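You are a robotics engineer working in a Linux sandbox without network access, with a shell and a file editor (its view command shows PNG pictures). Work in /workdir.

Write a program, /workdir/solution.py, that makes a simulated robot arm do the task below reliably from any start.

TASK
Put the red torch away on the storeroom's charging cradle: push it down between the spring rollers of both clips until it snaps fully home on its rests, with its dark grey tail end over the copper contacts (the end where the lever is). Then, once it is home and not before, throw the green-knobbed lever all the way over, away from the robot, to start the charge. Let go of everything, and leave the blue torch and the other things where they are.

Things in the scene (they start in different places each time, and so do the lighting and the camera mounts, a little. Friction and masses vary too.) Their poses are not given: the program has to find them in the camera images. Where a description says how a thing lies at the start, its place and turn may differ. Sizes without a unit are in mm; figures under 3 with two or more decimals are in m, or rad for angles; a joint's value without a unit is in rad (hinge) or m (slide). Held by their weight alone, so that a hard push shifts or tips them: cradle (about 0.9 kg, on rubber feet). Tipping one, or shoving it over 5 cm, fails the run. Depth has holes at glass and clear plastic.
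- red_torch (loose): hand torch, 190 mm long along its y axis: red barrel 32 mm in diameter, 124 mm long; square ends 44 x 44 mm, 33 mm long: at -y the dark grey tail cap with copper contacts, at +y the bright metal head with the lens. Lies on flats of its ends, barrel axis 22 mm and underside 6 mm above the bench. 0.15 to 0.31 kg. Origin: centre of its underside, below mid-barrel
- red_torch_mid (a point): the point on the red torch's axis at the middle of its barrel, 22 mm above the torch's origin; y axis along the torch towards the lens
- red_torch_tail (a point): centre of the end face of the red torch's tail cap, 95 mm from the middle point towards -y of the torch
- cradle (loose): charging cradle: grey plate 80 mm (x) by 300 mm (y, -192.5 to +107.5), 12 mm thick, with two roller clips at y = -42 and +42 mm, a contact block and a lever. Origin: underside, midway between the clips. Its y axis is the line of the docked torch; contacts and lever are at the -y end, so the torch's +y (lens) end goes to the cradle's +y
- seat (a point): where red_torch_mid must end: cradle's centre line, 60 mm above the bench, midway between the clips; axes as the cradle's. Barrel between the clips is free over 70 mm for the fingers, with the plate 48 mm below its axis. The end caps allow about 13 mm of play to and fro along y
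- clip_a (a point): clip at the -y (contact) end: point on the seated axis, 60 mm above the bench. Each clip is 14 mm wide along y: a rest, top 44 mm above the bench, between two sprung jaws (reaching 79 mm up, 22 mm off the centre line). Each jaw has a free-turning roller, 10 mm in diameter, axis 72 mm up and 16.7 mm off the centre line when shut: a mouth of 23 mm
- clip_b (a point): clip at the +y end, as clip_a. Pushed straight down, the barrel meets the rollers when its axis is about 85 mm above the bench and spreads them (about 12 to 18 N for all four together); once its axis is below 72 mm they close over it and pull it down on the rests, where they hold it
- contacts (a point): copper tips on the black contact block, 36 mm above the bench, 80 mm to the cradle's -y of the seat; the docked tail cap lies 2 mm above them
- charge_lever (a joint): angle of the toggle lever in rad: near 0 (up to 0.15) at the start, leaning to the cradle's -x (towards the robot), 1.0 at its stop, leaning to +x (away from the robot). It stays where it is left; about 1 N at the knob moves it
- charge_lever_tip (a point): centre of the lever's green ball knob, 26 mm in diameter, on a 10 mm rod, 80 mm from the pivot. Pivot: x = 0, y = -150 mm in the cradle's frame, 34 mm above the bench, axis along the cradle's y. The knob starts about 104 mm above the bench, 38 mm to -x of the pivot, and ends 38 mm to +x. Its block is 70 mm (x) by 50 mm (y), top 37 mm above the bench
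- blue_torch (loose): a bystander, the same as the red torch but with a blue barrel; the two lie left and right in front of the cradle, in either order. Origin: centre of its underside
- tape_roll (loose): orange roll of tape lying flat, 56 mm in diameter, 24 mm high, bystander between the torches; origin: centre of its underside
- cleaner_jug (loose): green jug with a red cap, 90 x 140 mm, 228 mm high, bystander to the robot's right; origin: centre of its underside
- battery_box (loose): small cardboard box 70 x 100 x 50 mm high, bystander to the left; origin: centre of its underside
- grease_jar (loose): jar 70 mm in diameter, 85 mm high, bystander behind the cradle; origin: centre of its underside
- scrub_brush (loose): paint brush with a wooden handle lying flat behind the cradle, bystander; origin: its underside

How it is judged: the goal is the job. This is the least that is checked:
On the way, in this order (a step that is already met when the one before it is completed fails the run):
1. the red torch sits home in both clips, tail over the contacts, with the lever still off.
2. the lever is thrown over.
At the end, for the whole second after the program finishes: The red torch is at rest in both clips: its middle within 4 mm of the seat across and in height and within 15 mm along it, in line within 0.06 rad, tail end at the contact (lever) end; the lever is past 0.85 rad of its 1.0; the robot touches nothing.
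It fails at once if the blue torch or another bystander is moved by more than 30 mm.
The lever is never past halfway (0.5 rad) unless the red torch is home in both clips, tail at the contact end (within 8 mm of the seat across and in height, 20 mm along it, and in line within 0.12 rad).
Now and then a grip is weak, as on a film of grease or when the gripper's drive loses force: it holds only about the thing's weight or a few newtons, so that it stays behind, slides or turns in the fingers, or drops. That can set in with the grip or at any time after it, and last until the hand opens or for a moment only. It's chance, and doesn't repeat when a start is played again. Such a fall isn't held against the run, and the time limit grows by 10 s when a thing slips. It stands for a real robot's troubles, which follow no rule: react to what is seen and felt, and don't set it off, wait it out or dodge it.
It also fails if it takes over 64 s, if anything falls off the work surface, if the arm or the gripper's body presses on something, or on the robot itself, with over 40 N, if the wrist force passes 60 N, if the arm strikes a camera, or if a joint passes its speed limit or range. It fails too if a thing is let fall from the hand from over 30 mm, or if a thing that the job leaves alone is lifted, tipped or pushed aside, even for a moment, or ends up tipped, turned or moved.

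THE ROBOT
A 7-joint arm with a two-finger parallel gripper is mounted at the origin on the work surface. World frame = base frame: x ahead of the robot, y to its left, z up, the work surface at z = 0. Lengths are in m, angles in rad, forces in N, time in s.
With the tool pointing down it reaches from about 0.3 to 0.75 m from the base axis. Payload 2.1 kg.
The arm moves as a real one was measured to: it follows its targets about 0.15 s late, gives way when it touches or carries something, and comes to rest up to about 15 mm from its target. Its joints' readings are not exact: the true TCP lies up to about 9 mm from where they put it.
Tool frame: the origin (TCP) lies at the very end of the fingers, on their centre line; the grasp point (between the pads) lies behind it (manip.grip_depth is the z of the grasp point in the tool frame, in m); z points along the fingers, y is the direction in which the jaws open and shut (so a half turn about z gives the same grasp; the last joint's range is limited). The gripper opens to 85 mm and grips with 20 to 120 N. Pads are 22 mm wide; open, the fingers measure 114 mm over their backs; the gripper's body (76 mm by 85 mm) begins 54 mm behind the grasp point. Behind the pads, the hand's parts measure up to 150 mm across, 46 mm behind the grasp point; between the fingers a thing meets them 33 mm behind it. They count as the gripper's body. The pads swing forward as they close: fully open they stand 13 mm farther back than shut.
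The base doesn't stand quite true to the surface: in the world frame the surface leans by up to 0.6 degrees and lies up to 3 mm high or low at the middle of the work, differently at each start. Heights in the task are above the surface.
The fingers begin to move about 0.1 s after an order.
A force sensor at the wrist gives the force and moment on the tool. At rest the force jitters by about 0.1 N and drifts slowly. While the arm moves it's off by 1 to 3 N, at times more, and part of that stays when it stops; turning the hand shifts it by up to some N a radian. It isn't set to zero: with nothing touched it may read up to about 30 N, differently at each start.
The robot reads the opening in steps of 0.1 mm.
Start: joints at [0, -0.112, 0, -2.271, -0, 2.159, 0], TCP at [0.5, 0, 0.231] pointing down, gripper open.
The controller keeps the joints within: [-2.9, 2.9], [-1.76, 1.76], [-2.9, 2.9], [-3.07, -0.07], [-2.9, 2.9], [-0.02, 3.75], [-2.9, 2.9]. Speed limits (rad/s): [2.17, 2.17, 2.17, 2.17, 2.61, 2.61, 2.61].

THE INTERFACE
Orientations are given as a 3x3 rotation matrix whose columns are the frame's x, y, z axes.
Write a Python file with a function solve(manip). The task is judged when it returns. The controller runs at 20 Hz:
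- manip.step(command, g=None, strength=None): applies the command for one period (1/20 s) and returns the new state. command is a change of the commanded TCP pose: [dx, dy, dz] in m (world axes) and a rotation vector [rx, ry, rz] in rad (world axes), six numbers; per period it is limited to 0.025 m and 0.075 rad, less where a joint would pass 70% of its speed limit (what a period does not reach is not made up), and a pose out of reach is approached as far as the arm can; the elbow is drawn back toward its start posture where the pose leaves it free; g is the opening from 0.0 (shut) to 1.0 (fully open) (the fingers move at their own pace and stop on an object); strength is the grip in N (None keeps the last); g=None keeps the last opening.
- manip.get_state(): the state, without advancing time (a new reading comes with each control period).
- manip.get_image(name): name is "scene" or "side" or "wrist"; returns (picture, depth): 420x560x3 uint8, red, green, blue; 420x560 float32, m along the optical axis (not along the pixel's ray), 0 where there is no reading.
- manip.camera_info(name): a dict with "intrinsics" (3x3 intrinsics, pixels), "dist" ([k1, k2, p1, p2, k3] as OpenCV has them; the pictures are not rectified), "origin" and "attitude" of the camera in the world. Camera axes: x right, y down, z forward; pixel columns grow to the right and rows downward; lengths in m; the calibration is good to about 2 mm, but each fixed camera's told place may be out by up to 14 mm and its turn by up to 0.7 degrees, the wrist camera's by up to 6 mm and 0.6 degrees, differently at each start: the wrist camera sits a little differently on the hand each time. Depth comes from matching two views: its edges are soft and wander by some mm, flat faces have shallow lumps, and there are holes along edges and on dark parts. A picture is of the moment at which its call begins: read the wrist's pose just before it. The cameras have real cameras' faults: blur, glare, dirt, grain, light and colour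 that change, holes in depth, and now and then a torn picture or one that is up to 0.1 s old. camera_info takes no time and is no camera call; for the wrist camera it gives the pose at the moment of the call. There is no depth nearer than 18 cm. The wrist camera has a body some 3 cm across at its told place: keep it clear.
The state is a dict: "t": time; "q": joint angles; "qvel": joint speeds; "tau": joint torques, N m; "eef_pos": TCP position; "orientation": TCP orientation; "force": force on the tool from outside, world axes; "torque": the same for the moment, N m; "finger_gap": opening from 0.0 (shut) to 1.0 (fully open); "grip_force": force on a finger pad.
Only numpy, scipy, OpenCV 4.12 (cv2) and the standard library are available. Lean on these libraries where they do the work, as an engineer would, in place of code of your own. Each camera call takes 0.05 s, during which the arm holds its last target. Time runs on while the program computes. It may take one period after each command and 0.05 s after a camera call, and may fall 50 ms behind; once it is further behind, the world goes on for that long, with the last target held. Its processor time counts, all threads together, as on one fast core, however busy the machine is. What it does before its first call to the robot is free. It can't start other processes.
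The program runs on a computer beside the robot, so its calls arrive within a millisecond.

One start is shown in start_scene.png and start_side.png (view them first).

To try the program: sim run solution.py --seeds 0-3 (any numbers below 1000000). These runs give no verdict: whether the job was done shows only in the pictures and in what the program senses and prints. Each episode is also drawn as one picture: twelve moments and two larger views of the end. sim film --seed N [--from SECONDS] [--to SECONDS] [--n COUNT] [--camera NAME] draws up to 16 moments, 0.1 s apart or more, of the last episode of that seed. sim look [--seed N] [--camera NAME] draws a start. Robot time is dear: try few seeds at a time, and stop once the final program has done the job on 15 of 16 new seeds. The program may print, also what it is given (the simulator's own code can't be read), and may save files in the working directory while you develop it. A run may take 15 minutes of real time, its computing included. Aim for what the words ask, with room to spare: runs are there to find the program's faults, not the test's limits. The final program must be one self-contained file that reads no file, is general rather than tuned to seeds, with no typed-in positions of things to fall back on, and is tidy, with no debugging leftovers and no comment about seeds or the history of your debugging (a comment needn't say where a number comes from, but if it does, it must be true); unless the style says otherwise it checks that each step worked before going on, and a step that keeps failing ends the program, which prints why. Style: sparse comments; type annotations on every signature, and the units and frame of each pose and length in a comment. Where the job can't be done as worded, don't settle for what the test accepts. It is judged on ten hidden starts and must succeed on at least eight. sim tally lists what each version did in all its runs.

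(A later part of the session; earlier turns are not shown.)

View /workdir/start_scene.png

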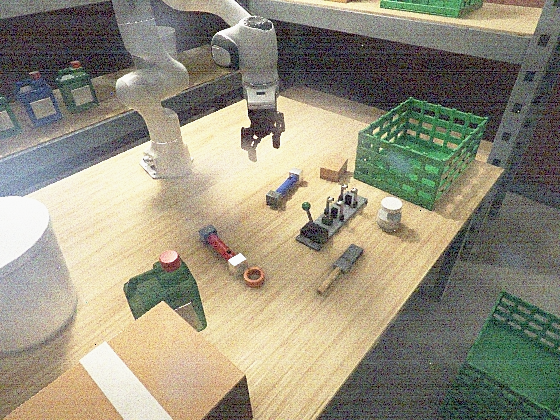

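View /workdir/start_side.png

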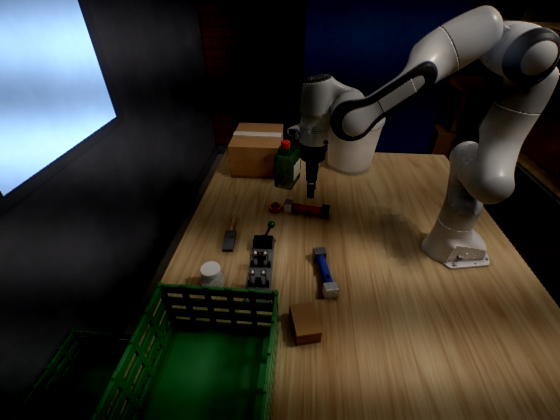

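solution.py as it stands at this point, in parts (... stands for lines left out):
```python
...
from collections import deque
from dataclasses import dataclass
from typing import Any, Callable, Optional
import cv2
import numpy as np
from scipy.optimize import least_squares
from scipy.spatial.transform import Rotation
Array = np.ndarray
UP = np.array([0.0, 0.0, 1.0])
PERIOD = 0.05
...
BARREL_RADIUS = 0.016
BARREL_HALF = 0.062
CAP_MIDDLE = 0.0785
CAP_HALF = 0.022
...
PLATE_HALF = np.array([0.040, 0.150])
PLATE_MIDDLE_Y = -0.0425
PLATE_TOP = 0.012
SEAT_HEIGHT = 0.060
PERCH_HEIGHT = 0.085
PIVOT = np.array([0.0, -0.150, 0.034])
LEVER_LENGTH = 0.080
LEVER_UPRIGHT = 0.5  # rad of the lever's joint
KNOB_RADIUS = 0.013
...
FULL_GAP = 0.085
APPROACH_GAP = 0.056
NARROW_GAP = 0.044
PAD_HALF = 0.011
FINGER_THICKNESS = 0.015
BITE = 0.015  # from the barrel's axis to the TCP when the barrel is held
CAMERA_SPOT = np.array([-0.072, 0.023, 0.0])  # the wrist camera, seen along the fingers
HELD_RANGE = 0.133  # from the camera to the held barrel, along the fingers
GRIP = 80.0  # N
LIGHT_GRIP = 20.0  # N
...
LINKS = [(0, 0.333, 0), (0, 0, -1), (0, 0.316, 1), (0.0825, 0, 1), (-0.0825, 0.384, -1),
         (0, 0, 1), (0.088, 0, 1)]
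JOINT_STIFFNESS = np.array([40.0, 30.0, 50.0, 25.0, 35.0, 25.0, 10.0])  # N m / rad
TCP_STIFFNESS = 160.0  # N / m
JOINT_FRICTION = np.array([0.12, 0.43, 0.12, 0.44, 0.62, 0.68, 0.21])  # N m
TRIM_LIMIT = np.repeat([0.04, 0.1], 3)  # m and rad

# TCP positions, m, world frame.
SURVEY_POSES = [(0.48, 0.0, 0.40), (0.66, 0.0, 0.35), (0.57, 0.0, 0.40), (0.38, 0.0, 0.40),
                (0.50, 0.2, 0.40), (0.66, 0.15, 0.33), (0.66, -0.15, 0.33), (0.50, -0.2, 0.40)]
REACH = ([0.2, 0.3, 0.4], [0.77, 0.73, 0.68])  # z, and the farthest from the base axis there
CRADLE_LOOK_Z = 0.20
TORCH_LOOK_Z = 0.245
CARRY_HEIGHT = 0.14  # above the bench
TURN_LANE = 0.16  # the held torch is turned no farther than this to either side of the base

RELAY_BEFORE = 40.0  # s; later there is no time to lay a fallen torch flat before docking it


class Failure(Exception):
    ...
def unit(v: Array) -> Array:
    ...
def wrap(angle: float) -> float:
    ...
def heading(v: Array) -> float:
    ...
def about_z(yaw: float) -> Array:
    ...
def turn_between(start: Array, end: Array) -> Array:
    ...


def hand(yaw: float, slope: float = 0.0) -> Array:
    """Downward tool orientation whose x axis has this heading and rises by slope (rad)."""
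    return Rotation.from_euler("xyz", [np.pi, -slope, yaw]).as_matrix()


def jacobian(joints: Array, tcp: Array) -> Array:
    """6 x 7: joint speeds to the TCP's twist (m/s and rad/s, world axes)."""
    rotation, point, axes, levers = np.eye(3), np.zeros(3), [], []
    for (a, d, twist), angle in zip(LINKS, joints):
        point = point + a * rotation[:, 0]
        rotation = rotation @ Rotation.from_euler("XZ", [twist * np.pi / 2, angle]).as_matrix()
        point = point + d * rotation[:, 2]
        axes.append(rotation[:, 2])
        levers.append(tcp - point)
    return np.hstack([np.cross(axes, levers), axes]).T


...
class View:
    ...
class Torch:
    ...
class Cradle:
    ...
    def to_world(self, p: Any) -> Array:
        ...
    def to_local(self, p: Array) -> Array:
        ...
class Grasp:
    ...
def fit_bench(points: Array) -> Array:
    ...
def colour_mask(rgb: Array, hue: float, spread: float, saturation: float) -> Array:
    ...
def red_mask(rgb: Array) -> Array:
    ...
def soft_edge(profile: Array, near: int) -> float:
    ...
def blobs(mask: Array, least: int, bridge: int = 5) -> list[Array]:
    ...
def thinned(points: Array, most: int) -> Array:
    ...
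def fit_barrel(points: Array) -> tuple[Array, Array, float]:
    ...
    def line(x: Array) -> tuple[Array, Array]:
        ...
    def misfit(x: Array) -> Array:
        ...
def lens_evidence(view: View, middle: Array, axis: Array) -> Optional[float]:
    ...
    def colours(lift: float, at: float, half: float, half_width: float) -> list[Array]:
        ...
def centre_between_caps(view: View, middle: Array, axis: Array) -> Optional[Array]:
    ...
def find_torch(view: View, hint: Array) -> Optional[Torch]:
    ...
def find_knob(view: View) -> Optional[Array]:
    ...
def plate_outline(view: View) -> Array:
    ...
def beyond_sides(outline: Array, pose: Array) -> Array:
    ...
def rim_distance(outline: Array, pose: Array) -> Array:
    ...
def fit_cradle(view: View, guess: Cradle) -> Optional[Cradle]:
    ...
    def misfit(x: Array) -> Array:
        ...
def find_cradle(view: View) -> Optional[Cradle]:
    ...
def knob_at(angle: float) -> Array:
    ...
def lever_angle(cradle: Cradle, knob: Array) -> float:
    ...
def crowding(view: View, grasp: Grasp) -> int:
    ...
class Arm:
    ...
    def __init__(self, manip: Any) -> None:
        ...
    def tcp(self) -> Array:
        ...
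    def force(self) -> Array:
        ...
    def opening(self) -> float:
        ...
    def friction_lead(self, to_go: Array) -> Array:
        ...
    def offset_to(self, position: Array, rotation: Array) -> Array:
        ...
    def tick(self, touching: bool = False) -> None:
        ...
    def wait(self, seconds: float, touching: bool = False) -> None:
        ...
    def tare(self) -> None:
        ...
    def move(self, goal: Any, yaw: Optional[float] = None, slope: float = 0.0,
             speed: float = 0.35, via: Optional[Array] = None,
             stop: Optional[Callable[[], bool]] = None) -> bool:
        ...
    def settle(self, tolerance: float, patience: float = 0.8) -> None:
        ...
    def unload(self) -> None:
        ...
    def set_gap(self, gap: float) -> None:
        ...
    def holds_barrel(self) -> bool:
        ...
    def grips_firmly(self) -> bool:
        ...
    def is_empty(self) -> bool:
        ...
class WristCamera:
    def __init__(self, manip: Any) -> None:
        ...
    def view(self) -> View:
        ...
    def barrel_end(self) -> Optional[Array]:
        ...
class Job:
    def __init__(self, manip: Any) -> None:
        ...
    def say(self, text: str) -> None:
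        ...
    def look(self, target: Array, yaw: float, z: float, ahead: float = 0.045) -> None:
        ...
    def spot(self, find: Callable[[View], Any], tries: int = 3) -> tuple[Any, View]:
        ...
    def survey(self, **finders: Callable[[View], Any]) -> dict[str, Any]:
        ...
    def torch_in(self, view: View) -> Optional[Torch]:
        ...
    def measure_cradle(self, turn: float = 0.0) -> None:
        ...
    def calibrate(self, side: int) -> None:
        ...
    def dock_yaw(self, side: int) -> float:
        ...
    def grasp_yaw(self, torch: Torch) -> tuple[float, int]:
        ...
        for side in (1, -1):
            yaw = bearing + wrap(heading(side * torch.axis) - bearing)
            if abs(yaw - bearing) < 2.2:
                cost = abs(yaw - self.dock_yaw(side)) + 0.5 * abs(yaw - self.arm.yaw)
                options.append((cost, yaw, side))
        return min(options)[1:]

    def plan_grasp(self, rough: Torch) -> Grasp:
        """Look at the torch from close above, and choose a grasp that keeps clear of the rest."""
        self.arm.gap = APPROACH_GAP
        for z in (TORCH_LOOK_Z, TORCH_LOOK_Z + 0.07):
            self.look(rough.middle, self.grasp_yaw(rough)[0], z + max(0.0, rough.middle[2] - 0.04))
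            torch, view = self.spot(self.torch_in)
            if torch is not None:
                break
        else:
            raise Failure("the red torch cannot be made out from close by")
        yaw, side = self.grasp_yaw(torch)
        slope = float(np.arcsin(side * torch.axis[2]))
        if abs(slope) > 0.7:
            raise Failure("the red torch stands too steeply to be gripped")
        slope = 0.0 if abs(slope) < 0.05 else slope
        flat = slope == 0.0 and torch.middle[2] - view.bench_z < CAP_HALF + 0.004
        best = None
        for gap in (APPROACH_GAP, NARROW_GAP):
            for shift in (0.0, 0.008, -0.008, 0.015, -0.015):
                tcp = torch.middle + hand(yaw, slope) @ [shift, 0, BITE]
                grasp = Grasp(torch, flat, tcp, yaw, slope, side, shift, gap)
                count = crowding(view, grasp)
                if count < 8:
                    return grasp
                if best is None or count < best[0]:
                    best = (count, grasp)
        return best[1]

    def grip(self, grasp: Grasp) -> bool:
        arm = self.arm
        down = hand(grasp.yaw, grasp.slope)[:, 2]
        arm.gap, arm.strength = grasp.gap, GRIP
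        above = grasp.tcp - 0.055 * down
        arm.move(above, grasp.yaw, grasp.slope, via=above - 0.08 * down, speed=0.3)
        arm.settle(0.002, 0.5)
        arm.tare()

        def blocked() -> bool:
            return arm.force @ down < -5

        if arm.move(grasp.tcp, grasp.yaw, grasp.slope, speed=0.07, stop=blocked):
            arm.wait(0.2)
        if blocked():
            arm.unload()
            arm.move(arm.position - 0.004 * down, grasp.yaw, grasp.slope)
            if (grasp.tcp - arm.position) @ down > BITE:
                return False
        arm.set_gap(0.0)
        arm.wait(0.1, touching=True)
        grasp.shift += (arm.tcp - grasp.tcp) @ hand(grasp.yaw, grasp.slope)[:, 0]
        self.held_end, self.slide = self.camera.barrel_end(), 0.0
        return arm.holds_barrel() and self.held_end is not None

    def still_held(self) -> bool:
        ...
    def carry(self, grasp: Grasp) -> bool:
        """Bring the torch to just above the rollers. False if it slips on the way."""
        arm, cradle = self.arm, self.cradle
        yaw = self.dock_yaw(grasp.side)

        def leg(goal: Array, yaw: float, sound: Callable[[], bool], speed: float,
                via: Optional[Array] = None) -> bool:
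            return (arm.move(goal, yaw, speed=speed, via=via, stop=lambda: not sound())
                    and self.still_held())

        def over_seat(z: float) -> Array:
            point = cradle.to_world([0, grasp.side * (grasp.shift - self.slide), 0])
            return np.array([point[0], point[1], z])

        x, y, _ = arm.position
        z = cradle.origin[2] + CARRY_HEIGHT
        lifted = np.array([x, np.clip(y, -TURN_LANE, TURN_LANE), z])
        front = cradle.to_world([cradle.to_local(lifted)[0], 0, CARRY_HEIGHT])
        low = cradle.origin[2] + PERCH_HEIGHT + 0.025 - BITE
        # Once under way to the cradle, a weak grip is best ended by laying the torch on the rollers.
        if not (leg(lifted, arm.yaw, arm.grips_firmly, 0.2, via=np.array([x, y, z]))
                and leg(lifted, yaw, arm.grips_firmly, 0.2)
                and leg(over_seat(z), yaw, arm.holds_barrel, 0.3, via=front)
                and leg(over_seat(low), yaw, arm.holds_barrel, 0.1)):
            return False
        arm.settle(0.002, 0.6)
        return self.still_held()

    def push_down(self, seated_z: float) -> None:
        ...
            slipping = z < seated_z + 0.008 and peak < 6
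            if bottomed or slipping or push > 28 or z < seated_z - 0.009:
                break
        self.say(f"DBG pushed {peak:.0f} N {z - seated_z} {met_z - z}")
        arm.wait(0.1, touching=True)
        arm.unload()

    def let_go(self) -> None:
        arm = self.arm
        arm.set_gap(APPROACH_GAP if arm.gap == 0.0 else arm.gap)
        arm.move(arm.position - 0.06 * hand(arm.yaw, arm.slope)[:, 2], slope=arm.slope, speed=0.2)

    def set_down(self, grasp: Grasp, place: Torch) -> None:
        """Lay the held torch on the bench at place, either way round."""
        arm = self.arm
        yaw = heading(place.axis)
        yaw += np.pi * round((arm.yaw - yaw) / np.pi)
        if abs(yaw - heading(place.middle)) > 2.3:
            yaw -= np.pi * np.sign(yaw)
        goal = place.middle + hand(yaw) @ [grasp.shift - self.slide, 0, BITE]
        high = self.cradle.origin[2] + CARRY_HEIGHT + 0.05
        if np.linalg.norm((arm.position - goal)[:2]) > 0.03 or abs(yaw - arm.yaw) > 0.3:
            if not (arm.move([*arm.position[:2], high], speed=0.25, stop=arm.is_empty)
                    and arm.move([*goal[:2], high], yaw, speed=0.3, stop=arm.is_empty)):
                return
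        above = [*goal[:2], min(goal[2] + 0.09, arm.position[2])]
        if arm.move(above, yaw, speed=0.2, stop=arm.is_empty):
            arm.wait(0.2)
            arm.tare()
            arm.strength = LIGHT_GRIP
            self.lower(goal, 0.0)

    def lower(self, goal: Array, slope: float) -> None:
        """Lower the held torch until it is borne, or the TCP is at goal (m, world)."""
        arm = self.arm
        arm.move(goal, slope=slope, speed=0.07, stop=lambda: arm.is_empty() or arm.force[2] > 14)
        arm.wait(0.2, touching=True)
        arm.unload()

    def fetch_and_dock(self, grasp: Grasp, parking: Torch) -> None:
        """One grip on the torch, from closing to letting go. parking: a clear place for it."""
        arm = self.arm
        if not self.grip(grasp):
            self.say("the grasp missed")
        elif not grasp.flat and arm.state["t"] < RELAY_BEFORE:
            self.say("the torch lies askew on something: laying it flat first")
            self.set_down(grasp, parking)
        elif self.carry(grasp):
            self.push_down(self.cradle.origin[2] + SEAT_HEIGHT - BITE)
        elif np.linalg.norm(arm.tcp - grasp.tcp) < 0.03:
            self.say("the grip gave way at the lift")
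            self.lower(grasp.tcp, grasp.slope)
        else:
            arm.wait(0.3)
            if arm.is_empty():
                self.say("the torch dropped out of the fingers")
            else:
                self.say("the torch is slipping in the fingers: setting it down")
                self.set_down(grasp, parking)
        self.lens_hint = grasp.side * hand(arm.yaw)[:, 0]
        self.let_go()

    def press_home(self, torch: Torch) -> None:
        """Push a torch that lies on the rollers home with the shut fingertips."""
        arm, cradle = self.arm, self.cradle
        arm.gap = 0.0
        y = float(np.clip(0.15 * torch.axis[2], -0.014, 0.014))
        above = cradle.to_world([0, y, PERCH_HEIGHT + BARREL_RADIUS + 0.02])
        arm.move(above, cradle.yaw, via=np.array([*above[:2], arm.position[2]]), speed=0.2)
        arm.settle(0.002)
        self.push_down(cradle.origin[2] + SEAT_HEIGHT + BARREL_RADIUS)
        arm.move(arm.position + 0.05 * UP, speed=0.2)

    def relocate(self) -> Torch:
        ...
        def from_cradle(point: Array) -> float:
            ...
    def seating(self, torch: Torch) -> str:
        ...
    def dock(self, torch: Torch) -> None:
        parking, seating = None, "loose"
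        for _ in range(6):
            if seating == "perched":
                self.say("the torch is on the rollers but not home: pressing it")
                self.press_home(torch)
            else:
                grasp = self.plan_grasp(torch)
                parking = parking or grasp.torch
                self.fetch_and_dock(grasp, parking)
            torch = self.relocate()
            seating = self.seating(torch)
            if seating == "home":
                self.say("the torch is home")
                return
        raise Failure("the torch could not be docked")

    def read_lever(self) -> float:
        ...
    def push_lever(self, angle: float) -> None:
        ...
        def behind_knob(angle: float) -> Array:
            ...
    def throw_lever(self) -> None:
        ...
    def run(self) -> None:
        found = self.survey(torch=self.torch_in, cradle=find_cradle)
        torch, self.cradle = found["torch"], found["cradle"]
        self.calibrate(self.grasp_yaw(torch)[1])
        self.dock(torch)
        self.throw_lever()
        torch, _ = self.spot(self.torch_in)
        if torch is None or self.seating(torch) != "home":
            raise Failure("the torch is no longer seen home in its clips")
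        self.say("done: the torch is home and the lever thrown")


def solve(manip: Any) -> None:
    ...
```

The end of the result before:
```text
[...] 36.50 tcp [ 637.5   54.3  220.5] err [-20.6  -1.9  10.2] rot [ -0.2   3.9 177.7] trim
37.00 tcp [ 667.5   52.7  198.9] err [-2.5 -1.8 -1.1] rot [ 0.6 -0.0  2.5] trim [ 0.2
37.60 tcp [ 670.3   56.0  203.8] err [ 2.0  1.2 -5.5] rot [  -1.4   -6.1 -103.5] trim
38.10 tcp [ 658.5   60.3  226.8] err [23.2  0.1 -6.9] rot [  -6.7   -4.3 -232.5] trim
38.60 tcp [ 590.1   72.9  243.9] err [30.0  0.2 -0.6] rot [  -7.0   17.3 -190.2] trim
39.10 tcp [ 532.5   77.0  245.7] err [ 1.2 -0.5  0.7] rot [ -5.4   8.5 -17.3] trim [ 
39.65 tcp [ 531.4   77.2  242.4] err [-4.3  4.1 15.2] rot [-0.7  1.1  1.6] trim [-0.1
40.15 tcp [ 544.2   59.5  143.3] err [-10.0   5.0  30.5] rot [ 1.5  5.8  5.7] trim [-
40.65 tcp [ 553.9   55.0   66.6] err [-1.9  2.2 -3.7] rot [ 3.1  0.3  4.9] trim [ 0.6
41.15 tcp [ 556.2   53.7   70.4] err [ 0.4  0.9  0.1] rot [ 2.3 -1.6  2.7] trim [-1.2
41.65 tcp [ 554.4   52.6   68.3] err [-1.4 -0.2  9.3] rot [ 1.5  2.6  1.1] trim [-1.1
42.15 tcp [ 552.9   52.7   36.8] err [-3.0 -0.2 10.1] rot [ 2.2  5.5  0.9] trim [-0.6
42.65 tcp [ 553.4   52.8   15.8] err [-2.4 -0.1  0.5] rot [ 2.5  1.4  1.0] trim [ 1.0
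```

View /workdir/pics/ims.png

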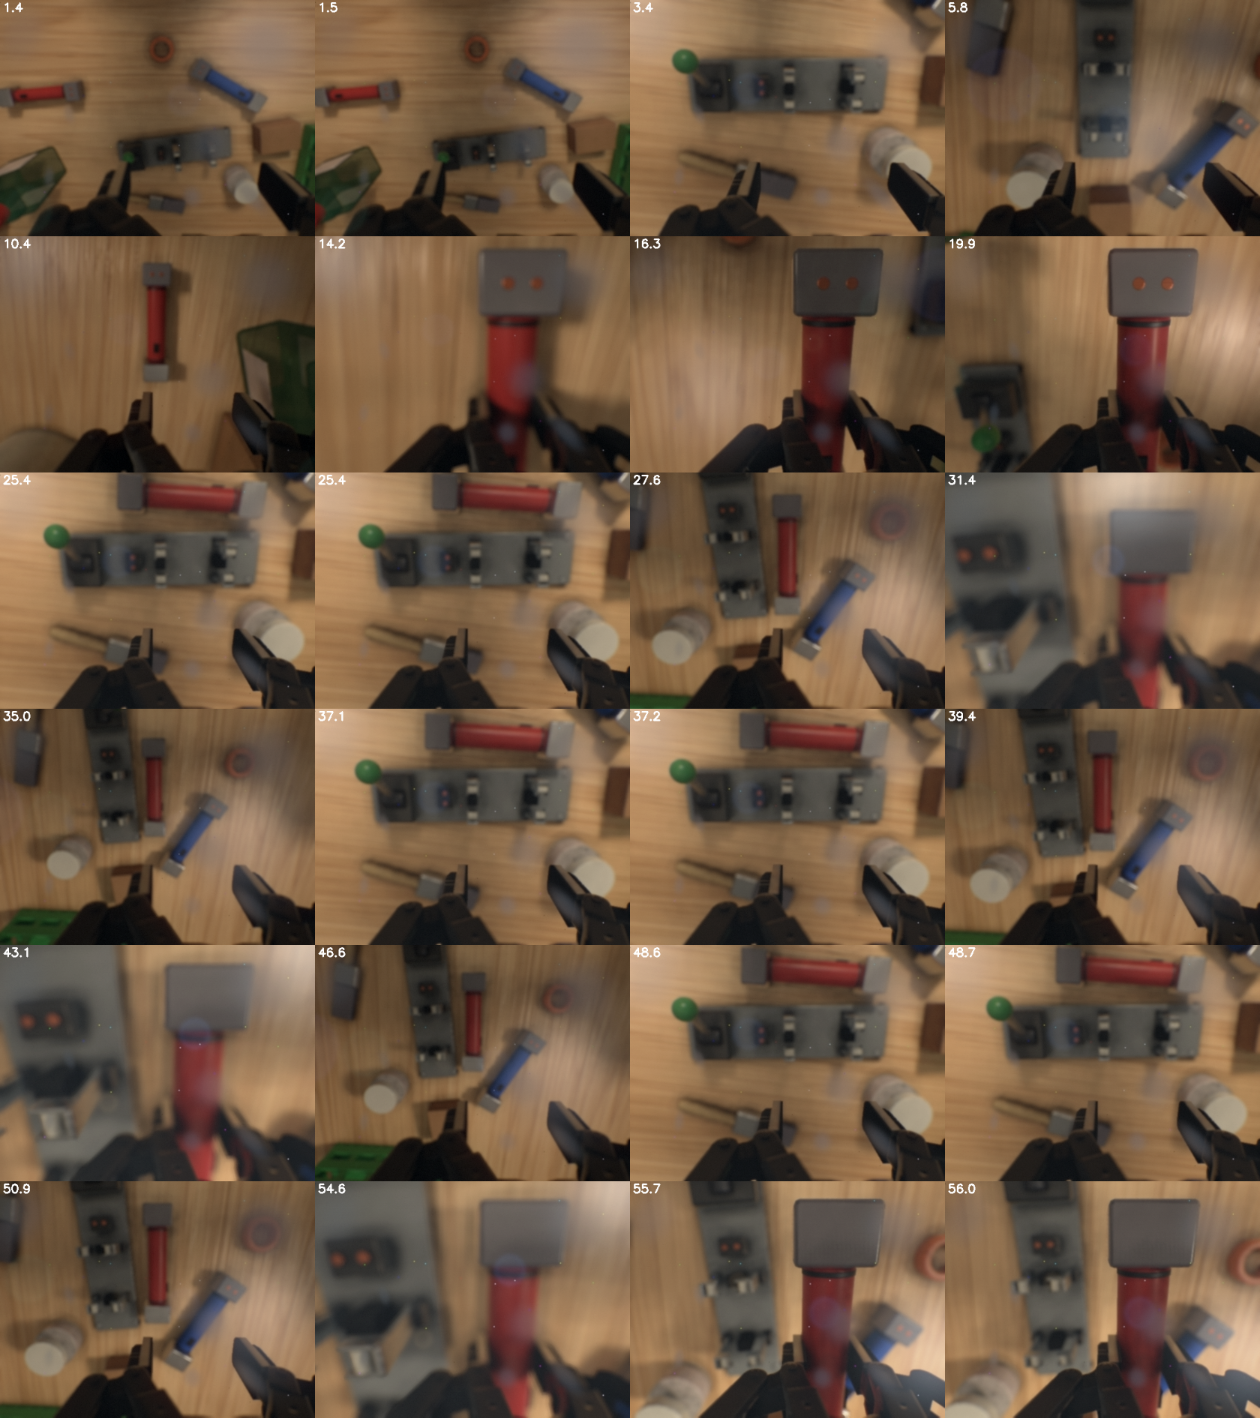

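```bash
cd /workdir; python3 - <<'E'
import re
s=open('solution.py').read()
def rep(a,b):
    global s
    assert a in s,a
    s=s.replace(a,b)
def between(a,b,new):
    global s
    i=s.index(a); j=s.index(b,i); s=s[:i]+new+s[j:]
s=''.join(l for l in s.splitlines(True) if 'DBG' not in l)
rep("TORCH_LOOK_Z = 0.245","TORCH_LOOK_Z = 0.255")
between("    def plan_grasp","        yaw, side = self.grasp_yaw(torch)\n        slope",'''    def plan_grasp(self, rough: Torch) -> Optional[Grasp]:
        """Look at the torch from close above, and choose a grasp that keeps clear of the rest."""
        self.arm.gap = APPROACH_GAP
        for z in (TORCH_LOOK_Z, TORCH_LOOK_Z + 0.07):
            self.look(rough.middle, self.grasp_yaw(rough)[0], z + max(0.0, rough.middle[2] - 0.04))
            torch, view = self.spot(self.torch_in)
            if torch is not None:
                break
        else:
            return None
''')
rep('''        above = grasp.tcp - 0.055 * down
''','''        if abs(grasp.yaw - arm.yaw) > 0.3:
            arm.move(arm.position, grasp.yaw)
        above = grasp.tcp - 0.055 * down
''')
rep('''    def let_go(self) -> None:
        arm = self.arm
        arm.set_gap(APPROACH_GAP if arm.gap == 0.0 else arm.gap)
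''','''    def let_go(self, gap: float) -> None:
        """Open to gap (m) and back away along the fingers."""
        arm = self.arm
        arm.set_gap(gap)
''')
between("        if np.linalg.norm((arm.position - goal)[:2]) > 0.03","        above = [*goal",'''        if np.linalg.norm((arm.position - goal)[:2]) > 0.03 or abs(yaw - arm.yaw) > 0.3:
            if not (arm.move([*arm.position[:2], high], speed=0.25, stop=arm.is_empty)
                    and arm.move([*in_lane(goal), high], yaw, speed=0.3, stop=arm.is_empty)
                    and arm.move([*goal[:2], high], speed=0.3, stop=arm.is_empty)):
                return
''')
rep("np.array([x, np.clip(y, -TURN_LANE, TURN_LANE), z])","np.array([*in_lane(arm.position), z])")
rep('''def jacobian(''','''def in_lane(point: Array) -> tuple[float, float]:
    """The nearest (x, y) in m, world, at which the held torch may be turned."""
    return float(point[0]), float(np.clip(point[1], -TURN_LANE, TURN_LANE))


def jacobian(''')
between("    def fetch_and_dock","    def press_home",'''    def fetch_and_dock(self, grasp: Grasp, parking: Torch) -> Optional[Torch]:
        """One grip on the torch, from closing to letting go; parking is a clear place for it.

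        Returns roughly how the torch lies if it is known to be back on the bench.
        """
        arm = self.arm
        left_at = None
        if not self.grip(grasp):
            self.say("the grasp missed")
            left_at = grasp.torch.middle
        elif not grasp.flat and arm.state["t"] < RELAY_BEFORE:
            self.say("the torch lies askew on something: laying it flat first")
            self.set_down(grasp, parking)
            left_at = None if arm.is_empty() else parking.middle
        elif self.carry(grasp):
            self.push_down(self.cradle.origin[2] + SEAT_HEIGHT - BITE)
        elif np.linalg.norm(arm.tcp - grasp.tcp) < 0.03:
            self.say("the grip gave way at the lift")
            self.lower(grasp.tcp, grasp.slope)
            left_at = grasp.torch.middle
        else:
            arm.wait(0.3)
            if not arm.is_empty():
                self.say("the torch is slipping in the fingers: setting it down")
                self.set_down(grasp, parking)
            if arm.is_empty():
                self.say("the torch dropped out of the fingers")
            else:
                left_at = parking.middle
        self.lens_hint = grasp.side * hand(arm.yaw)[:, 0]
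        self.let_go(grasp.gap)
        return None if left_at is None else Torch(left_at, self.lens_hint)

''')
between("            else:\n                grasp = self.plan_grasp","            torch = self.relocate()",'''            elif (grasp := self.plan_grasp(torch)) is not None:
                parking = parking or grasp.torch
                if (lying := self.fetch_and_dock(grasp, parking)) is not None:
                    torch = lying
                    continue
''')
rep("        for _ in range(6):\n            if seating","        for _ in range(7):\n            if seating")
rep('''                self.say("the torch is home")''','''                self.say("the torch is home")''')
rep('''        self.say("done: the torch is home and the lever thrown")''','''        off = 1000 * (self.cradle.to_local(torch.middle) - SEAT_HEIGHT * UP)
        self.say("done: the torch lies {:.1f} mm across, {:.1f} along and {:.1f} above its seat"
                 .format(*off))''')
open('solution.py','w').write(s)
E
cat solution.py; awk 'length>100{print FILENAME": "FNR}' solution.py
```

```text
"""Dock the red torch on its charging cradle, then throw the charge lever.

Lengths are in m, angles in rad, forces in N, times in s. Positions and rotations are in the
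world (base) frame unless a comment names another; a "height" is measured above the bench.
"""
from collections import deque
from dataclasses import dataclass
from typing import Any, Callable, Optional

import cv2
import numpy as np
from scipy.optimize import least_squares
from scipy.spatial.transform import Rotation

Array = np.ndarray
UP = np.array([0.0, 0.0, 1.0])
PERIOD = 0.05

# Torch, m, in its own frame.
BARREL_RADIUS = 0.016
BARREL_HALF = 0.062
CAP_MIDDLE = 0.0785
CAP_HALF = 0.022

# Cradle, m, in its own frame.
PLATE_HALF = np.array([0.040, 0.150])
PLATE_MIDDLE_Y = -0.0425
PLATE_TOP = 0.012
SEAT_HEIGHT = 0.060
PERCH_HEIGHT = 0.085
PIVOT = np.array([0.0, -0.150, 0.034])
LEVER_LENGTH = 0.080
LEVER_UPRIGHT = 0.5  # rad of the lever's joint
KNOB_RADIUS = 0.013

# Hand, m, in the tool frame.
FULL_GAP = 0.085
APPROACH_GAP = 0.056
NARROW_GAP = 0.044
PAD_HALF = 0.011
FINGER_THICKNESS = 0.015
BITE = 0.015  # from the barrel's axis to the TCP when the barrel is held
CAMERA_SPOT = np.array([-0.072, 0.023, 0.0])  # the wrist camera, seen along the fingers
HELD_RANGE = 0.133  # from the camera to the held barrel, along the fingers
GRIP = 80.0  # N
LIGHT_GRIP = 20.0  # N

# Arm: links as modified DH (a in m, d in m, twist in quarter turns), and how it yields.
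LINKS = [(0, 0.333, 0), (0, 0, -1), (0, 0.316, 1), (0.0825, 0, 1), (-0.0825, 0.384, -1),
         (0, 0, 1), (0.088, 0, 1)]
JOINT_STIFFNESS = np.array([40.0, 30.0, 50.0, 25.0, 35.0, 25.0, 10.0])  # N m / rad
TCP_STIFFNESS = 160.0  # N / m
JOINT_FRICTION = np.array([0.12, 0.43, 0.12, 0.44, 0.62, 0.68, 0.21])  # N m
TRIM_LIMIT = np.repeat([0.04, 0.1], 3)  # m and rad

# TCP positions, m, world frame.
SURVEY_POSES = [(0.48, 0.0, 0.40), (0.66, 0.0, 0.35), (0.57, 0.0, 0.40), (0.38, 0.0, 0.40),
                (0.50, 0.2, 0.40), (0.66, 0.15, 0.33), (0.66, -0.15, 0.33), (0.50, -0.2, 0.40)]
REACH = ([0.2, 0.3, 0.4], [0.77, 0.73, 0.68])  # z, and the farthest from the base axis there
CRADLE_LOOK_Z = 0.20
TORCH_LOOK_Z = 0.255
CARRY_HEIGHT = 0.14  # above the bench
TURN_LANE = 0.16  # the held torch is turned no farther than this to either side of the base

RELAY_BEFORE = 40.0  # s; later there is no time to lay a fallen torch flat before docking it


class Failure(Exception):
    """A step that cannot be completed."""


def unit(v: Array) -> Array:
    return v / np.linalg.norm(v)


def wrap(angle: float) -> float:
    return (angle + np.pi) % (2 * np.pi) - np.pi


def heading(v: Array) -> float:
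    return float(np.arctan2(v[1], v[0]))


def about_z(yaw: float) -> Array:
    return Rotation.from_euler("z", yaw).as_matrix()


def turn_between(start: Array, end: Array) -> Array:
    """Rotation vector (rad, world axes) that takes one orientation to another."""
    return Rotation.from_matrix(end @ start.T).as_rotvec()


def hand(yaw: float, slope: float = 0.0) -> Array:
    """Downward tool orientation whose x axis has this heading and rises by slope (rad)."""
    return Rotation.from_euler("xyz", [np.pi, -slope, yaw]).as_matrix()


def in_lane(point: Array) -> tuple[float, float]:
    """The nearest (x, y) in m, world, at which the held torch may be turned."""
    return float(point[0]), float(np.clip(point[1], -TURN_LANE, TURN_LANE))


def jacobian(joints: Array, tcp: Array) -> Array:
    """6 x 7: joint speeds to the TCP's twist (m/s and rad/s, world axes)."""
    rotation, point, axes, levers = np.eye(3), np.zeros(3), [], []
    for (a, d, twist), angle in zip(LINKS, joints):
        point = point + a * rotation[:, 0]
        rotation = rotation @ Rotation.from_euler("XZ", [twist * np.pi / 2, angle]).as_matrix()
        point = point + d * rotation[:, 2]
        axes.append(rotation[:, 2])
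        levers.append(tcp - point)
    return np.hstack([np.cross(axes, levers), axes]).T


# ---------------------------------------------------------------- seeing

@dataclass
class View:
    rgb: Array
    origin: Array  # camera position, m, world
    rays: Array  # per pixel, world axes, scaled to unit depth
    points: Array  # per pixel, m, world; NaN without depth
    bench_z: float  # m, world
    height: Array  # per pixel, m above the bench; NaN without depth


@dataclass
class Torch:
    middle: Array  # m, world
    axis: Array  # unit vector towards the lens, world


@dataclass
class Cradle:
    origin: Array  # m, world
    yaw: float  # heading of its x axis, rad

    def to_world(self, p: Any) -> Array:
        return self.origin + about_z(self.yaw) @ np.asarray(p, float)

    def to_local(self, p: Array) -> Array:
        return (p - self.origin) @ about_z(self.yaw)


@dataclass
class Grasp:
    torch: Torch
    flat: bool  # whether the torch lies squarely on the bench
    tcp: Array  # m, world
    yaw: float  # rad, as in hand()
    slope: float  # rad, as in hand()
    side: int  # +1 if the tool's x axis points to the lens, -1 if to the tail
    shift: float  # from the torch's middle to the fingers, m along the tool's x axis
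    gap: float  # opening on the way down, m


def fit_bench(points: Array) -> Array:
    """Plane z = a x + b y + c (m, world) through the bench's points."""
    p = points.reshape(-1, 3)
    p = p[np.abs(p[:, 2]) < 0.03]
    if len(p) < 200:
        raise Failure("the wrist camera does not see the bench")
    design = np.c_[p[:, :2], np.ones(len(p))]
    plane = np.array([0.0, 0.0, np.median(p[:, 2])])
    for band in (0.008, 0.004, 0.0025, 0.002):
        near = np.abs(design @ plane - p[:, 2]) < band
        plane = np.linalg.lstsq(design[near], p[near, 2], rcond=None)[0]
    return plane


def colour_mask(rgb: Array, hue: float, spread: float, saturation: float) -> Array:
    """Pixels within spread of a hue (degrees) and above a saturation (0 to 1)."""
    hsv = cv2.cvtColor(cv2.blur(rgb, (3, 3)).astype(np.float32) / 255, cv2.COLOR_RGB2HSV)
    off = np.abs((hsv[..., 0] - hue + 180) % 360 - 180)
    return (off < spread) & (hsv[..., 1] > saturation) & (hsv[..., 2] > 0.08)


def red_mask(rgb: Array) -> Array:
    """Red pixels, without the colour noise of dark things."""
    mask = colour_mask(rgb, 355, 16, 0.3)
    if not mask.any():
        return mask
    redness = cv2.blur(rgb[..., 0].astype(np.float32) - rgb[..., 1], (3, 3))
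    return mask & (redness > 0.25 * np.percentile(redness[mask], 90))


def soft_edge(profile: Array, near: int) -> float:
    """Column at which a blurred row of colours is halfway through its change."""
    window = profile[near - 10:near + 11]
    change = window[-1] - window[0]
    passed = np.clip((window - window[0]) @ change / (change @ change + 1e-9), 0, 1)
    return near + 10.5 - float(passed.sum())


def blobs(mask: Array, least: int, bridge: int = 5) -> list[Array]:
    """The mask's patches of at least so many pixels, largest first; small gaps are bridged."""
    joined = cv2.dilate(mask.astype(np.uint8), np.ones((bridge, bridge), np.uint8))
    count, labels = cv2.connectedComponents(joined)
    sizes = np.bincount(labels[mask], minlength=count)
    return [mask & (labels == i) for i in np.argsort(-sizes) if sizes[i] >= least]


def thinned(points: Array, most: int) -> Array:
    return points[:: len(points) // most + 1]


def fit_barrel(points: Array) -> tuple[Array, Array, float]:
    """A point on the axis (m, world), its direction and the median misfit (m)."""
    points = thinned(points, 600)
    centre = points.mean(0)
    along = np.linalg.svd(points - centre, full_matrices=False)[2][0]
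    across = unit(np.cross(UP, along))
    normal = np.cross(along, across)

    def line(x: Array) -> tuple[Array, Array]:
        return (centre + x[0] * across + x[1] * normal,
                unit(along + x[2] * across + x[3] * normal))

    def misfit(x: Array) -> Array:
        point, axis = line(x)
        return np.linalg.norm(np.cross(points - point, axis), axis=1) - BARREL_RADIUS

    fit = least_squares(misfit, [0, -0.8 * BARREL_RADIUS, 0, 0], loss="soft_l1",
                        f_scale=0.001, max_nfev=20)
    return *line(fit.x), float(np.median(np.abs(fit.fun)))


def lens_evidence(view: View, middle: Array, axis: Array) -> Optional[float]:
    """Positive if axis points to the lens: the head is brighter and the switch is nearer it."""
    across = unit(np.cross(UP, axis))
    normal = np.cross(axis, across)
    rays = view.rays[::2, ::2].reshape(-1, 3)
    rgb = view.rgb[::2, ::2].reshape(-1, 3)

    def colours(lift: float, at: float, half: float, half_width: float) -> list[Array]:
        eye = view.origin - middle - lift * normal
        reach = -(eye @ normal) / (rays @ normal)
        s = eye @ axis + reach * (rays @ axis)
        on_line = np.abs(eye @ across + reach * (rays @ across)) < half_width
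        return [rgb[on_line & (np.abs(s - end * at) < half)] + 5.0 for end in (1, -1)]

    caps = colours(CAP_HALF, CAP_MIDDLE, 0.010, 0.015)
    barrel = colours(BARREL_RADIUS, 0.038, 0.012, 0.006)
    if min(len(c) for c in caps + barrel) < 5:
        return None
    brighter = np.log(np.median(caps[0][:, 1:]) / np.median(caps[1][:, 1:]))
    dark = [np.percentile(c[:, 0], 15) for c in barrel]
    return float(np.clip(brighter, -0.3, 0.3) + np.log(dark[1] / dark[0]))


def centre_between_caps(view: View, middle: Array, axis: Array) -> Optional[Array]:
    """The torch's middle (m, world), slid along its axis to agree with its raised end caps."""
    across = unit(np.cross(UP, axis))
    s, x, z = ((view.points[view.height > 0.02] - middle) @ np.c_[axis, across, np.cross(axis, across)]).T
    top = (np.abs(x) < 0.008) & (z > CAP_HALF - 0.003) & (z < CAP_HALF + 0.012)
    shifts = []
    for end in (1, -1):
        cap = s[top & (np.abs(s - end * CAP_MIDDLE) < 0.032)]
        if len(cap) > 30:
            low, high = np.percentile(cap, [3, 97])
            if 0.022 < high - low < 0.036:
                shifts.append((low + high) / 2 - end * CAP_MIDDLE)
    return middle + axis * np.mean(shifts) if shifts else None


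def find_torch(view: View, hint: Array) -> Optional[Torch]:
    """The red torch, if it is in view. hint: its axis when last held, or zero."""
    red = red_mask(view.rgb) & (view.height > 0.02) & (view.height < 0.17)
    for blob in blobs(red, 150, bridge=15)[:3]:
        points = view.points[blob]
        point, axis, misfit = fit_barrel(points)
        on_barrel = np.linalg.norm(np.cross(points - point, axis), axis=1) < BARREL_RADIUS + 0.005
        if misfit > 0.0025 or on_barrel.sum() < 100:
            continue
        low, high = np.percentile((points[on_barrel] - point) @ axis, [1, 99])
        if not 0.085 < high - low < 0.140:
            continue
        middle = point + axis * (low + high) / 2
        centred = centre_between_caps(view, middle, axis)
        if centred is not None:
            middle = centred
        elif high - low < 0.105:
            continue
        evidence = lens_evidence(view, middle, axis)
        if evidence is not None:
            axis = axis if evidence + 0.6 * (axis @ hint) > 0 else -axis
            return Torch(middle, axis)
    return None


def find_knob(view: View) -> Optional[Array]:
    """Centre of the lever's green knob, m, world."""
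    green = colour_mask(view.rgb, 115, 45, 0.3) & (view.height > 0.085) & (view.height < 0.135)
    for blob in blobs(green, 40)[:8]:
        points = thinned(view.points[blob], 300)
        top = np.median(points, axis=0)
        spread = np.percentile(np.linalg.norm(points - top, axis=1), 90)
        if not 0.006 < spread < 0.02:
            continue
        around = np.linalg.norm(view.points[::3, ::3, :2] - top[:2], axis=2) < 0.05
        if np.any(view.height[::3, ::3][around] > 0.135):
            continue
        guess = top + 0.8 * KNOB_RADIUS * unit(top - view.origin)
        return least_squares(lambda c: np.linalg.norm(points - c, axis=1) - KNOB_RADIUS,
                             guess, loss="soft_l1", f_scale=0.001, max_nfev=20).x
    return None


def plate_outline(view: View) -> Array:
    """Points (x, y in m, world) on the rims of things about as high as the cradle's plate."""
    height = cv2.medianBlur(np.nan_to_num(view.height, nan=1.0).astype(np.float32), 3)
    kernel = np.ones((3, 3), np.uint8)
    rim = (height > PLATE_TOP / 2) & (cv2.erode(height, kernel) <= PLATE_TOP / 2)
    solid = np.where(height < 0.5, height, 0).astype(np.float32)
    rim &= (height < 0.5) & (cv2.dilate(solid, np.ones((9, 9), np.uint8)) < PLATE_TOP + 0.005)
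    rim &= np.isfinite(view.height)
    eye_height = view.origin[2] - view.bench_z
    to_top_face = (eye_height - PLATE_TOP) / (eye_height - view.height[rim])
    return (view.origin + (view.points[rim] - view.origin) * to_top_face[:, None])[:, :2]


def beyond_sides(outline: Array, pose: Array) -> Array:
    """How far (m) each point lies beyond the plate's +x, +y, -x and -y sides.

    pose is the cradle's (x, y, yaw) in the world.
    """
    c, s = np.cos(pose[2]), np.sin(pose[2])
    local = (outline - pose[:2]) @ [[c, -s], [s, c]] - [0.0, PLATE_MIDDLE_Y]
    return np.c_[local - PLATE_HALF, -local - PLATE_HALF]


def rim_distance(outline: Array, pose: Array) -> Array:
    return beyond_sides(outline, pose).max(axis=1)


def fit_cradle(view: View, guess: Cradle) -> Optional[Cradle]:
    """Fit the plate's rim. The knob, if in view, helps along y, where a torch hides the rim."""
    outline, knob = plate_outline(view), find_knob(view)
    pose = np.array([*guess.origin[:2], guess.yaw])
    if knob is not None and np.linalg.norm(guess.to_local(knob)[:2] - PIVOT[:2]) > 0.06:
        knob = None

    def misfit(x: Array) -> Array:
        if knob is None:
            return rim_distance(near, x)
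        off = (knob[:2] - x[:2]) @ [-np.sin(x[2]), np.cos(x[2])] - PIVOT[1]
        return np.r_[rim_distance(near, x), np.full(80, off)]

    for band, scale in ((0.025, 0.004), (0.006, 0.0015)):
        near = outline[np.abs(rim_distance(outline, pose)) < band]
        if len(near) < 100:
            return None
        pose = least_squares(misfit, pose, loss="cauchy", f_scale=scale, x_scale=[1, 1, 10],
                             max_nfev=25).x
    beyond = beyond_sides(near, pose)
    support = np.bincount(beyond[np.abs(beyond.max(axis=1)) < 0.003].argmax(axis=1), minlength=4)
    if support[::2].min() < 30 or (knob is None and support[1::2].max() < 15):
        return None
    return Cradle(np.array([pose[0], pose[1], view.bench_z]), float(pose[2]))


def find_cradle(view: View) -> Optional[Cradle]:
    """The cradle, found by swinging the plate's outline about the knob of the unthrown lever."""
    knob = find_knob(view)
    if knob is None:
        return None
    outline = thinned(plate_outline(view), 800)
    poses = [np.array([*(knob - about_z(yaw) @ knob_at(angle))[:2], yaw])
             for yaw in np.arange(-1.2, 1.2, 0.03) for angle in (0.0, 0.1, 0.2)]
    best = max(poses, key=lambda pose: np.sum(np.abs(rim_distance(outline, pose)) < 0.005))
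< truncated lines 371-645 >
...                         (first.yaw + second.yaw) / 2)
                self.say(f"cradle found; wrist camera out by {np.round(error * 1000, 1)} mm")
                return
        raise Failure("the looks at the cradle disagree")

    def dock_yaw(self, side: int) -> float:
        return self.cradle.yaw + side * np.pi / 2

    def grasp_yaw(self, torch: Torch) -> tuple[float, int]:
        """Of the two grasps, the yaw (rad) and side with less turning, within the wrist's range."""
        bearing = heading(torch.middle)
        options = []
        for side in (1, -1):
            yaw = bearing + wrap(heading(side * torch.axis) - bearing)
            if abs(yaw - bearing) < 2.2:
                cost = abs(yaw - self.dock_yaw(side)) + 0.5 * abs(yaw - self.arm.yaw)
                options.append((cost, yaw, side))
        return min(options)[1:]

    def plan_grasp(self, rough: Torch) -> Optional[Grasp]:
        """Look at the torch from close above, and choose a grasp that keeps clear of the rest."""
        self.arm.gap = APPROACH_GAP
        for z in (TORCH_LOOK_Z, TORCH_LOOK_Z + 0.07):
            self.look(rough.middle, self.grasp_yaw(rough)[0], z + max(0.0, rough.middle[2] - 0.04))
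            torch, view = self.spot(self.torch_in)
            if torch is not None:
                break
        else:
            return None
        yaw, side = self.grasp_yaw(torch)
        slope = float(np.arcsin(side * torch.axis[2]))
        if abs(slope) > 0.7:
            raise Failure("the red torch stands too steeply to be gripped")
        slope = 0.0 if abs(slope) < 0.05 else slope
        flat = slope == 0.0 and torch.middle[2] - view.bench_z < CAP_HALF + 0.004
        best = None
        for gap in (APPROACH_GAP, NARROW_GAP):
            for shift in (0.0, 0.008, -0.008, 0.015, -0.015):
                tcp = torch.middle + hand(yaw, slope) @ [shift, 0, BITE]
                grasp = Grasp(torch, flat, tcp, yaw, slope, side, shift, gap)
                count = crowding(view, grasp)
                if count < 8:
                    return grasp
                if best is None or count < best[0]:
                    best = (count, grasp)
        return best[1]

    def grip(self, grasp: Grasp) -> bool:
        arm = self.arm
        down = hand(grasp.yaw, grasp.slope)[:, 2]
        arm.gap, arm.strength = grasp.gap, GRIP
        if abs(grasp.yaw - arm.yaw) > 0.3:
            arm.move(arm.position, grasp.yaw)
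        above = grasp.tcp - 0.055 * down
        arm.move(above, grasp.yaw, grasp.slope, via=above - 0.08 * down, speed=0.3)
        arm.settle(0.002, 0.5)
        arm.tare()

        def blocked() -> bool:
            return arm.force @ down < -5

        if arm.move(grasp.tcp, grasp.yaw, grasp.slope, speed=0.07, stop=blocked):
            arm.wait(0.2)
        if blocked():
            arm.unload()
            arm.move(arm.position - 0.004 * down, grasp.yaw, grasp.slope)
            if (grasp.tcp - arm.position) @ down > BITE:
                return False
        arm.set_gap(0.0)
        arm.wait(0.1, touching=True)
        grasp.shift += (arm.tcp - grasp.tcp) @ hand(grasp.yaw, grasp.slope)[:, 0]
        self.held_end, self.slide = self.camera.barrel_end(), 0.0
        return arm.holds_barrel() and self.held_end is not None

    def still_held(self) -> bool:
        """Whether the torch lies in the fingers nearly as it was gripped."""
        for _ in range(3):
            if not self.arm.holds_barrel():
                return False
            end = self.camera.barrel_end()
            if end is not None:
                self.slide = HELD_RANGE * (end[0] / end[2] - self.held_end[0] / self.held_end[2])
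                if abs(self.slide) < 0.007 and abs(end[2] - HELD_RANGE) < 0.016:
                    return True
            self.arm.tick()
        return False

    def carry(self, grasp: Grasp) -> bool:
        """Bring the torch to just above the rollers. False if it slips on the way."""
        arm, cradle = self.arm, self.cradle
        yaw = self.dock_yaw(grasp.side)

        def leg(goal: Array, yaw: float, sound: Callable[[], bool], speed: float,
                via: Optional[Array] = None) -> bool:
            return (arm.move(goal, yaw, speed=speed, via=via, stop=lambda: not sound())
                    and self.still_held())

        def over_seat(z: float) -> Array:
            point = cradle.to_world([0, grasp.side * (grasp.shift - self.slide), 0])
            return np.array([point[0], point[1], z])

        x, y, _ = arm.position
        z = cradle.origin[2] + CARRY_HEIGHT
        lifted = np.array([*in_lane(arm.position), z])
        front = cradle.to_world([cradle.to_local(lifted)[0], 0, CARRY_HEIGHT])
        low = cradle.origin[2] + PERCH_HEIGHT + 0.025 - BITE
        # Once under way to the cradle, a weak grip is best ended by laying the torch on the rollers.
        if not (leg(lifted, arm.yaw, arm.grips_firmly, 0.2, via=np.array([x, y, z]))
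                and leg(lifted, yaw, arm.grips_firmly, 0.2)
                and leg(over_seat(z), yaw, arm.holds_barrel, 0.3, via=front)
                and leg(over_seat(low), yaw, arm.holds_barrel, 0.1)):
            return False
        arm.settle(0.002, 0.6)
        return self.still_held()

    def push_down(self, seated_z: float) -> None:
        """Push through the rollers, yielding sideways. seated_z: the TCP's z (m) once home."""
        arm = self.arm
        across = about_z(self.cradle.yaw)[:, 0]
        arm.tare()
        peak, met_z, eased = 0.0, arm.tcp[2], False
        for _ in range(100):
            sideways = arm.force @ across
            give = np.clip(0.0002 * (sideways - np.clip(sideways, -1.5, 1.5)), -0.0006, 0.0006)
            arm.position = arm.position + give * across - 0.035 * PERIOD * UP
            arm.tick(touching=peak > 3)
            z, push = arm.tcp[2], arm.force[2]
            met_z = z if peak < 6 else met_z
            peak = max(peak, push)
            if not eased and met_z - z > 0.0025 and push < peak - 1.5:
                # The rollers are giving way: ease off, so that the torch lands softly.
                eased = True
                arm.position[2] = max(arm.position[2], z - 0.008)
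            bottomed = met_z - z > 0.018 and push > 10
            slipping = z < seated_z + 0.008 and peak < 6
            if bottomed or slipping or push > 28 or z < seated_z - 0.009:
                break
        arm.wait(0.1, touching=True)
        arm.unload()

    def let_go(self, gap: float) -> None:
        """Open to gap (m) and back away along the fingers."""
        arm = self.arm
        arm.set_gap(gap)
        arm.move(arm.position - 0.06 * hand(arm.yaw, arm.slope)[:, 2], slope=arm.slope, speed=0.2)

    def set_down(self, grasp: Grasp, place: Torch) -> None:
        """Lay the held torch on the bench at place, either way round."""
        arm = self.arm
        yaw = heading(place.axis)
        yaw += np.pi * round((arm.yaw - yaw) / np.pi)
        if abs(yaw - heading(place.middle)) > 2.3:
            yaw -= np.pi * np.sign(yaw)
        goal = place.middle + hand(yaw) @ [grasp.shift - self.slide, 0, BITE]
        high = self.cradle.origin[2] + CARRY_HEIGHT + 0.05
        if np.linalg.norm((arm.position - goal)[:2]) > 0.03 or abs(yaw - arm.yaw) > 0.3:
            if not (arm.move([*arm.position[:2], high], speed=0.25, stop=arm.is_empty)
                    and arm.move([*in_lane(goal), high], yaw, speed=0.3, stop=arm.is_empty)
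                    and arm.move([*goal[:2], high], speed=0.3, stop=arm.is_empty)):
                return
        above = [*goal[:2], min(goal[2] + 0.09, arm.position[2])]
        if arm.move(above, yaw, speed=0.2, stop=arm.is_empty):
            arm.wait(0.2)
            arm.tare()
            arm.strength = LIGHT_GRIP
            self.lower(goal, 0.0)

    def lower(self, goal: Array, slope: float) -> None:
        """Lower the held torch until it is borne, or the TCP is at goal (m, world)."""
        arm = self.arm
        arm.move(goal, slope=slope, speed=0.07, stop=lambda: arm.is_empty() or arm.force[2] > 14)
        arm.wait(0.2, touching=True)
        arm.unload()

    def fetch_and_dock(self, grasp: Grasp, parking: Torch) -> Optional[Torch]:
        """One grip on the torch, from closing to letting go; parking is a clear place for it.

        Returns roughly how the torch lies if it is known to be back on the bench.
        """
        arm = self.arm
        left_at = None
        if not self.grip(grasp):
            self.say("the grasp missed")
            left_at = grasp.torch.middle
        elif not grasp.flat and arm.state["t"] < RELAY_BEFORE:
            self.say("the torch lies askew on something: laying it flat first")
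            self.set_down(grasp, parking)
            left_at = None if arm.is_empty() else parking.middle
        elif self.carry(grasp):
            self.push_down(self.cradle.origin[2] + SEAT_HEIGHT - BITE)
        elif np.linalg.norm(arm.tcp - grasp.tcp) < 0.03:
            self.say("the grip gave way at the lift")
            self.lower(grasp.tcp, grasp.slope)
            left_at = grasp.torch.middle
        else:
            arm.wait(0.3)
            if not arm.is_empty():
                self.say("the torch is slipping in the fingers: setting it down")
                self.set_down(grasp, parking)
            if arm.is_empty():
                self.say("the torch dropped out of the fingers")
            else:
                left_at = parking.middle
        self.lens_hint = grasp.side * hand(arm.yaw)[:, 0]
        self.let_go(grasp.gap)
        return None if left_at is None else Torch(left_at, self.lens_hint)

    def press_home(self, torch: Torch) -> None:
        """Push a torch that lies on the rollers home with the shut fingertips."""
        arm, cradle = self.arm, self.cradle
        arm.gap = 0.0
        y = float(np.clip(0.15 * torch.axis[2], -0.014, 0.014))
        above = cradle.to_world([0, y, PERCH_HEIGHT + BARREL_RADIUS + 0.02])
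        arm.move(above, cradle.yaw, via=np.array([*above[:2], arm.position[2]]), speed=0.2)
        arm.settle(0.002)
        self.push_down(cradle.origin[2] + SEAT_HEIGHT + BARREL_RADIUS)
        arm.move(arm.position + 0.05 * UP, speed=0.2)

    def relocate(self) -> Torch:
        """Find the torch after letting go of it; near the cradle, measure that again too."""
        arm = self.arm

        def from_cradle(point: Array) -> float:
            return float(np.linalg.norm((point - self.cradle.origin)[:2]))

        torch, measured = None, from_cradle(arm.position) < 0.08
        if measured:
            self.measure_cradle()
            torch, _ = self.spot(self.torch_in)
        if torch is None:
            self.look(arm.position, arm.yaw, TORCH_LOOK_Z + 0.08)
            torch, _ = self.spot(self.torch_in, 2)
        if torch is None:
            torch = self.survey(torch=self.torch_in)["torch"]
        if not measured and from_cradle(torch.middle) < 0.15:
            self.measure_cradle()
            torch = self.spot(self.torch_in, 2)[0] or torch
        return torch

    def seating(self, torch: Torch) -> str:
        """Whether the torch is 'home', 'perched' in line on the rollers, or 'loose'."""
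        x, y, z = self.cradle.to_local(torch.middle)
        skew, along, tilt = torch.axis @ about_z(self.cradle.yaw)
        if abs(x) > 0.007 or abs(skew) > 0.12 or not 0.05 < z < PERCH_HEIGHT + 0.01:
            return "loose"
        clipped = z - 0.042 * abs(tilt) < 0.07
        if along < 0 and clipped:
            raise Failure("the torch is clipped in the wrong way round")
        if along < 0 or (abs(y) > 0.012 and not clipped):
            return "loose"
        return "home" if z < SEAT_HEIGHT + 0.003 and abs(tilt) < 0.045 else "perched"

    def dock(self, torch: Torch) -> None:
        parking, seating = None, "loose"
        for _ in range(7):
            if seating == "perched":
                self.say("the torch is on the rollers but not home: pressing it")
                self.press_home(torch)
            elif (grasp := self.plan_grasp(torch)) is not None:
                parking = parking or grasp.torch
                if (lying := self.fetch_and_dock(grasp, parking)) is not None:
                    torch = lying
                    continue
            torch = self.relocate()
            seating = self.seating(torch)
            if seating == "home":
                self.say("the torch is home")
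                return
        raise Failure("the torch could not be docked")

    def read_lever(self) -> float:
        knob, _ = self.spot(find_knob, 5)
        if knob is None:
            raise Failure("the lever's knob cannot be seen")
        return lever_angle(self.cradle, knob)

    def push_lever(self, angle: float) -> None:
        """Walk the knob along its arc with the side of the shut fingers, until the stop is felt."""
        arm, cradle = self.arm, self.cradle
        forward = about_z(cradle.yaw)[:, 0]

        def behind_knob(angle: float) -> Array:
            return cradle.to_world(knob_at(angle) - [KNOB_RADIUS + PAD_HALF, 0, 0.010])

        arm.gap = 0.0
        start = behind_knob(angle) - 0.015 * forward
        arm.move(start, cradle.yaw, via=np.array([*start[:2], arm.position[2]]), speed=0.25)
        arm.settle(0.003, 0.4)
        arm.tare()
        arm.move(behind_knob(angle), speed=0.05)
        while angle < 1.12:
            angle += 0.022 if angle < 0.85 else 0.012
            arm.position = behind_knob(angle)
            arm.tick()
            if -arm.force @ forward > (2.5 if angle > 0.95 else 6.0):
                break
        arm.move(arm.tcp - 0.015 * forward)
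        arm.move(arm.position + 0.04 * UP)

    def throw_lever(self) -> None:
        angle = self.read_lever()
        for _ in range(3):
            self.push_lever(angle)
            self.measure_cradle()
            angle = self.read_lever()
            self.say(f"the lever is at {angle:.2f} rad")
            if angle > 0.95:
                return
        raise Failure("the lever does not go all the way over")

    def run(self) -> None:
        found = self.survey(torch=self.torch_in, cradle=find_cradle)
        torch, self.cradle = found["torch"], found["cradle"]
        self.calibrate(self.grasp_yaw(torch)[1])
        self.dock(torch)
        self.throw_lever()
        torch, _ = self.spot(self.torch_in)
        if torch is None or self.seating(torch) != "home":
            raise Failure("the torch is no longer seen home in its clips")
        off = 1000 * (self.cradle.to_local(torch.middle) - SEAT_HEIGHT * UP)
        self.say("done: the torch lies {:.1f} mm across, {:.1f} along and {:.1f} above its seat"
                 .format(*off))


def solve(manip: Any) -> None:
    try:
        Job(manip).run()
    except Failure as reason:
        print(f"Stopped: {reason}.")
solution.py: 254
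solution.py: 395
solution.py: 751
```

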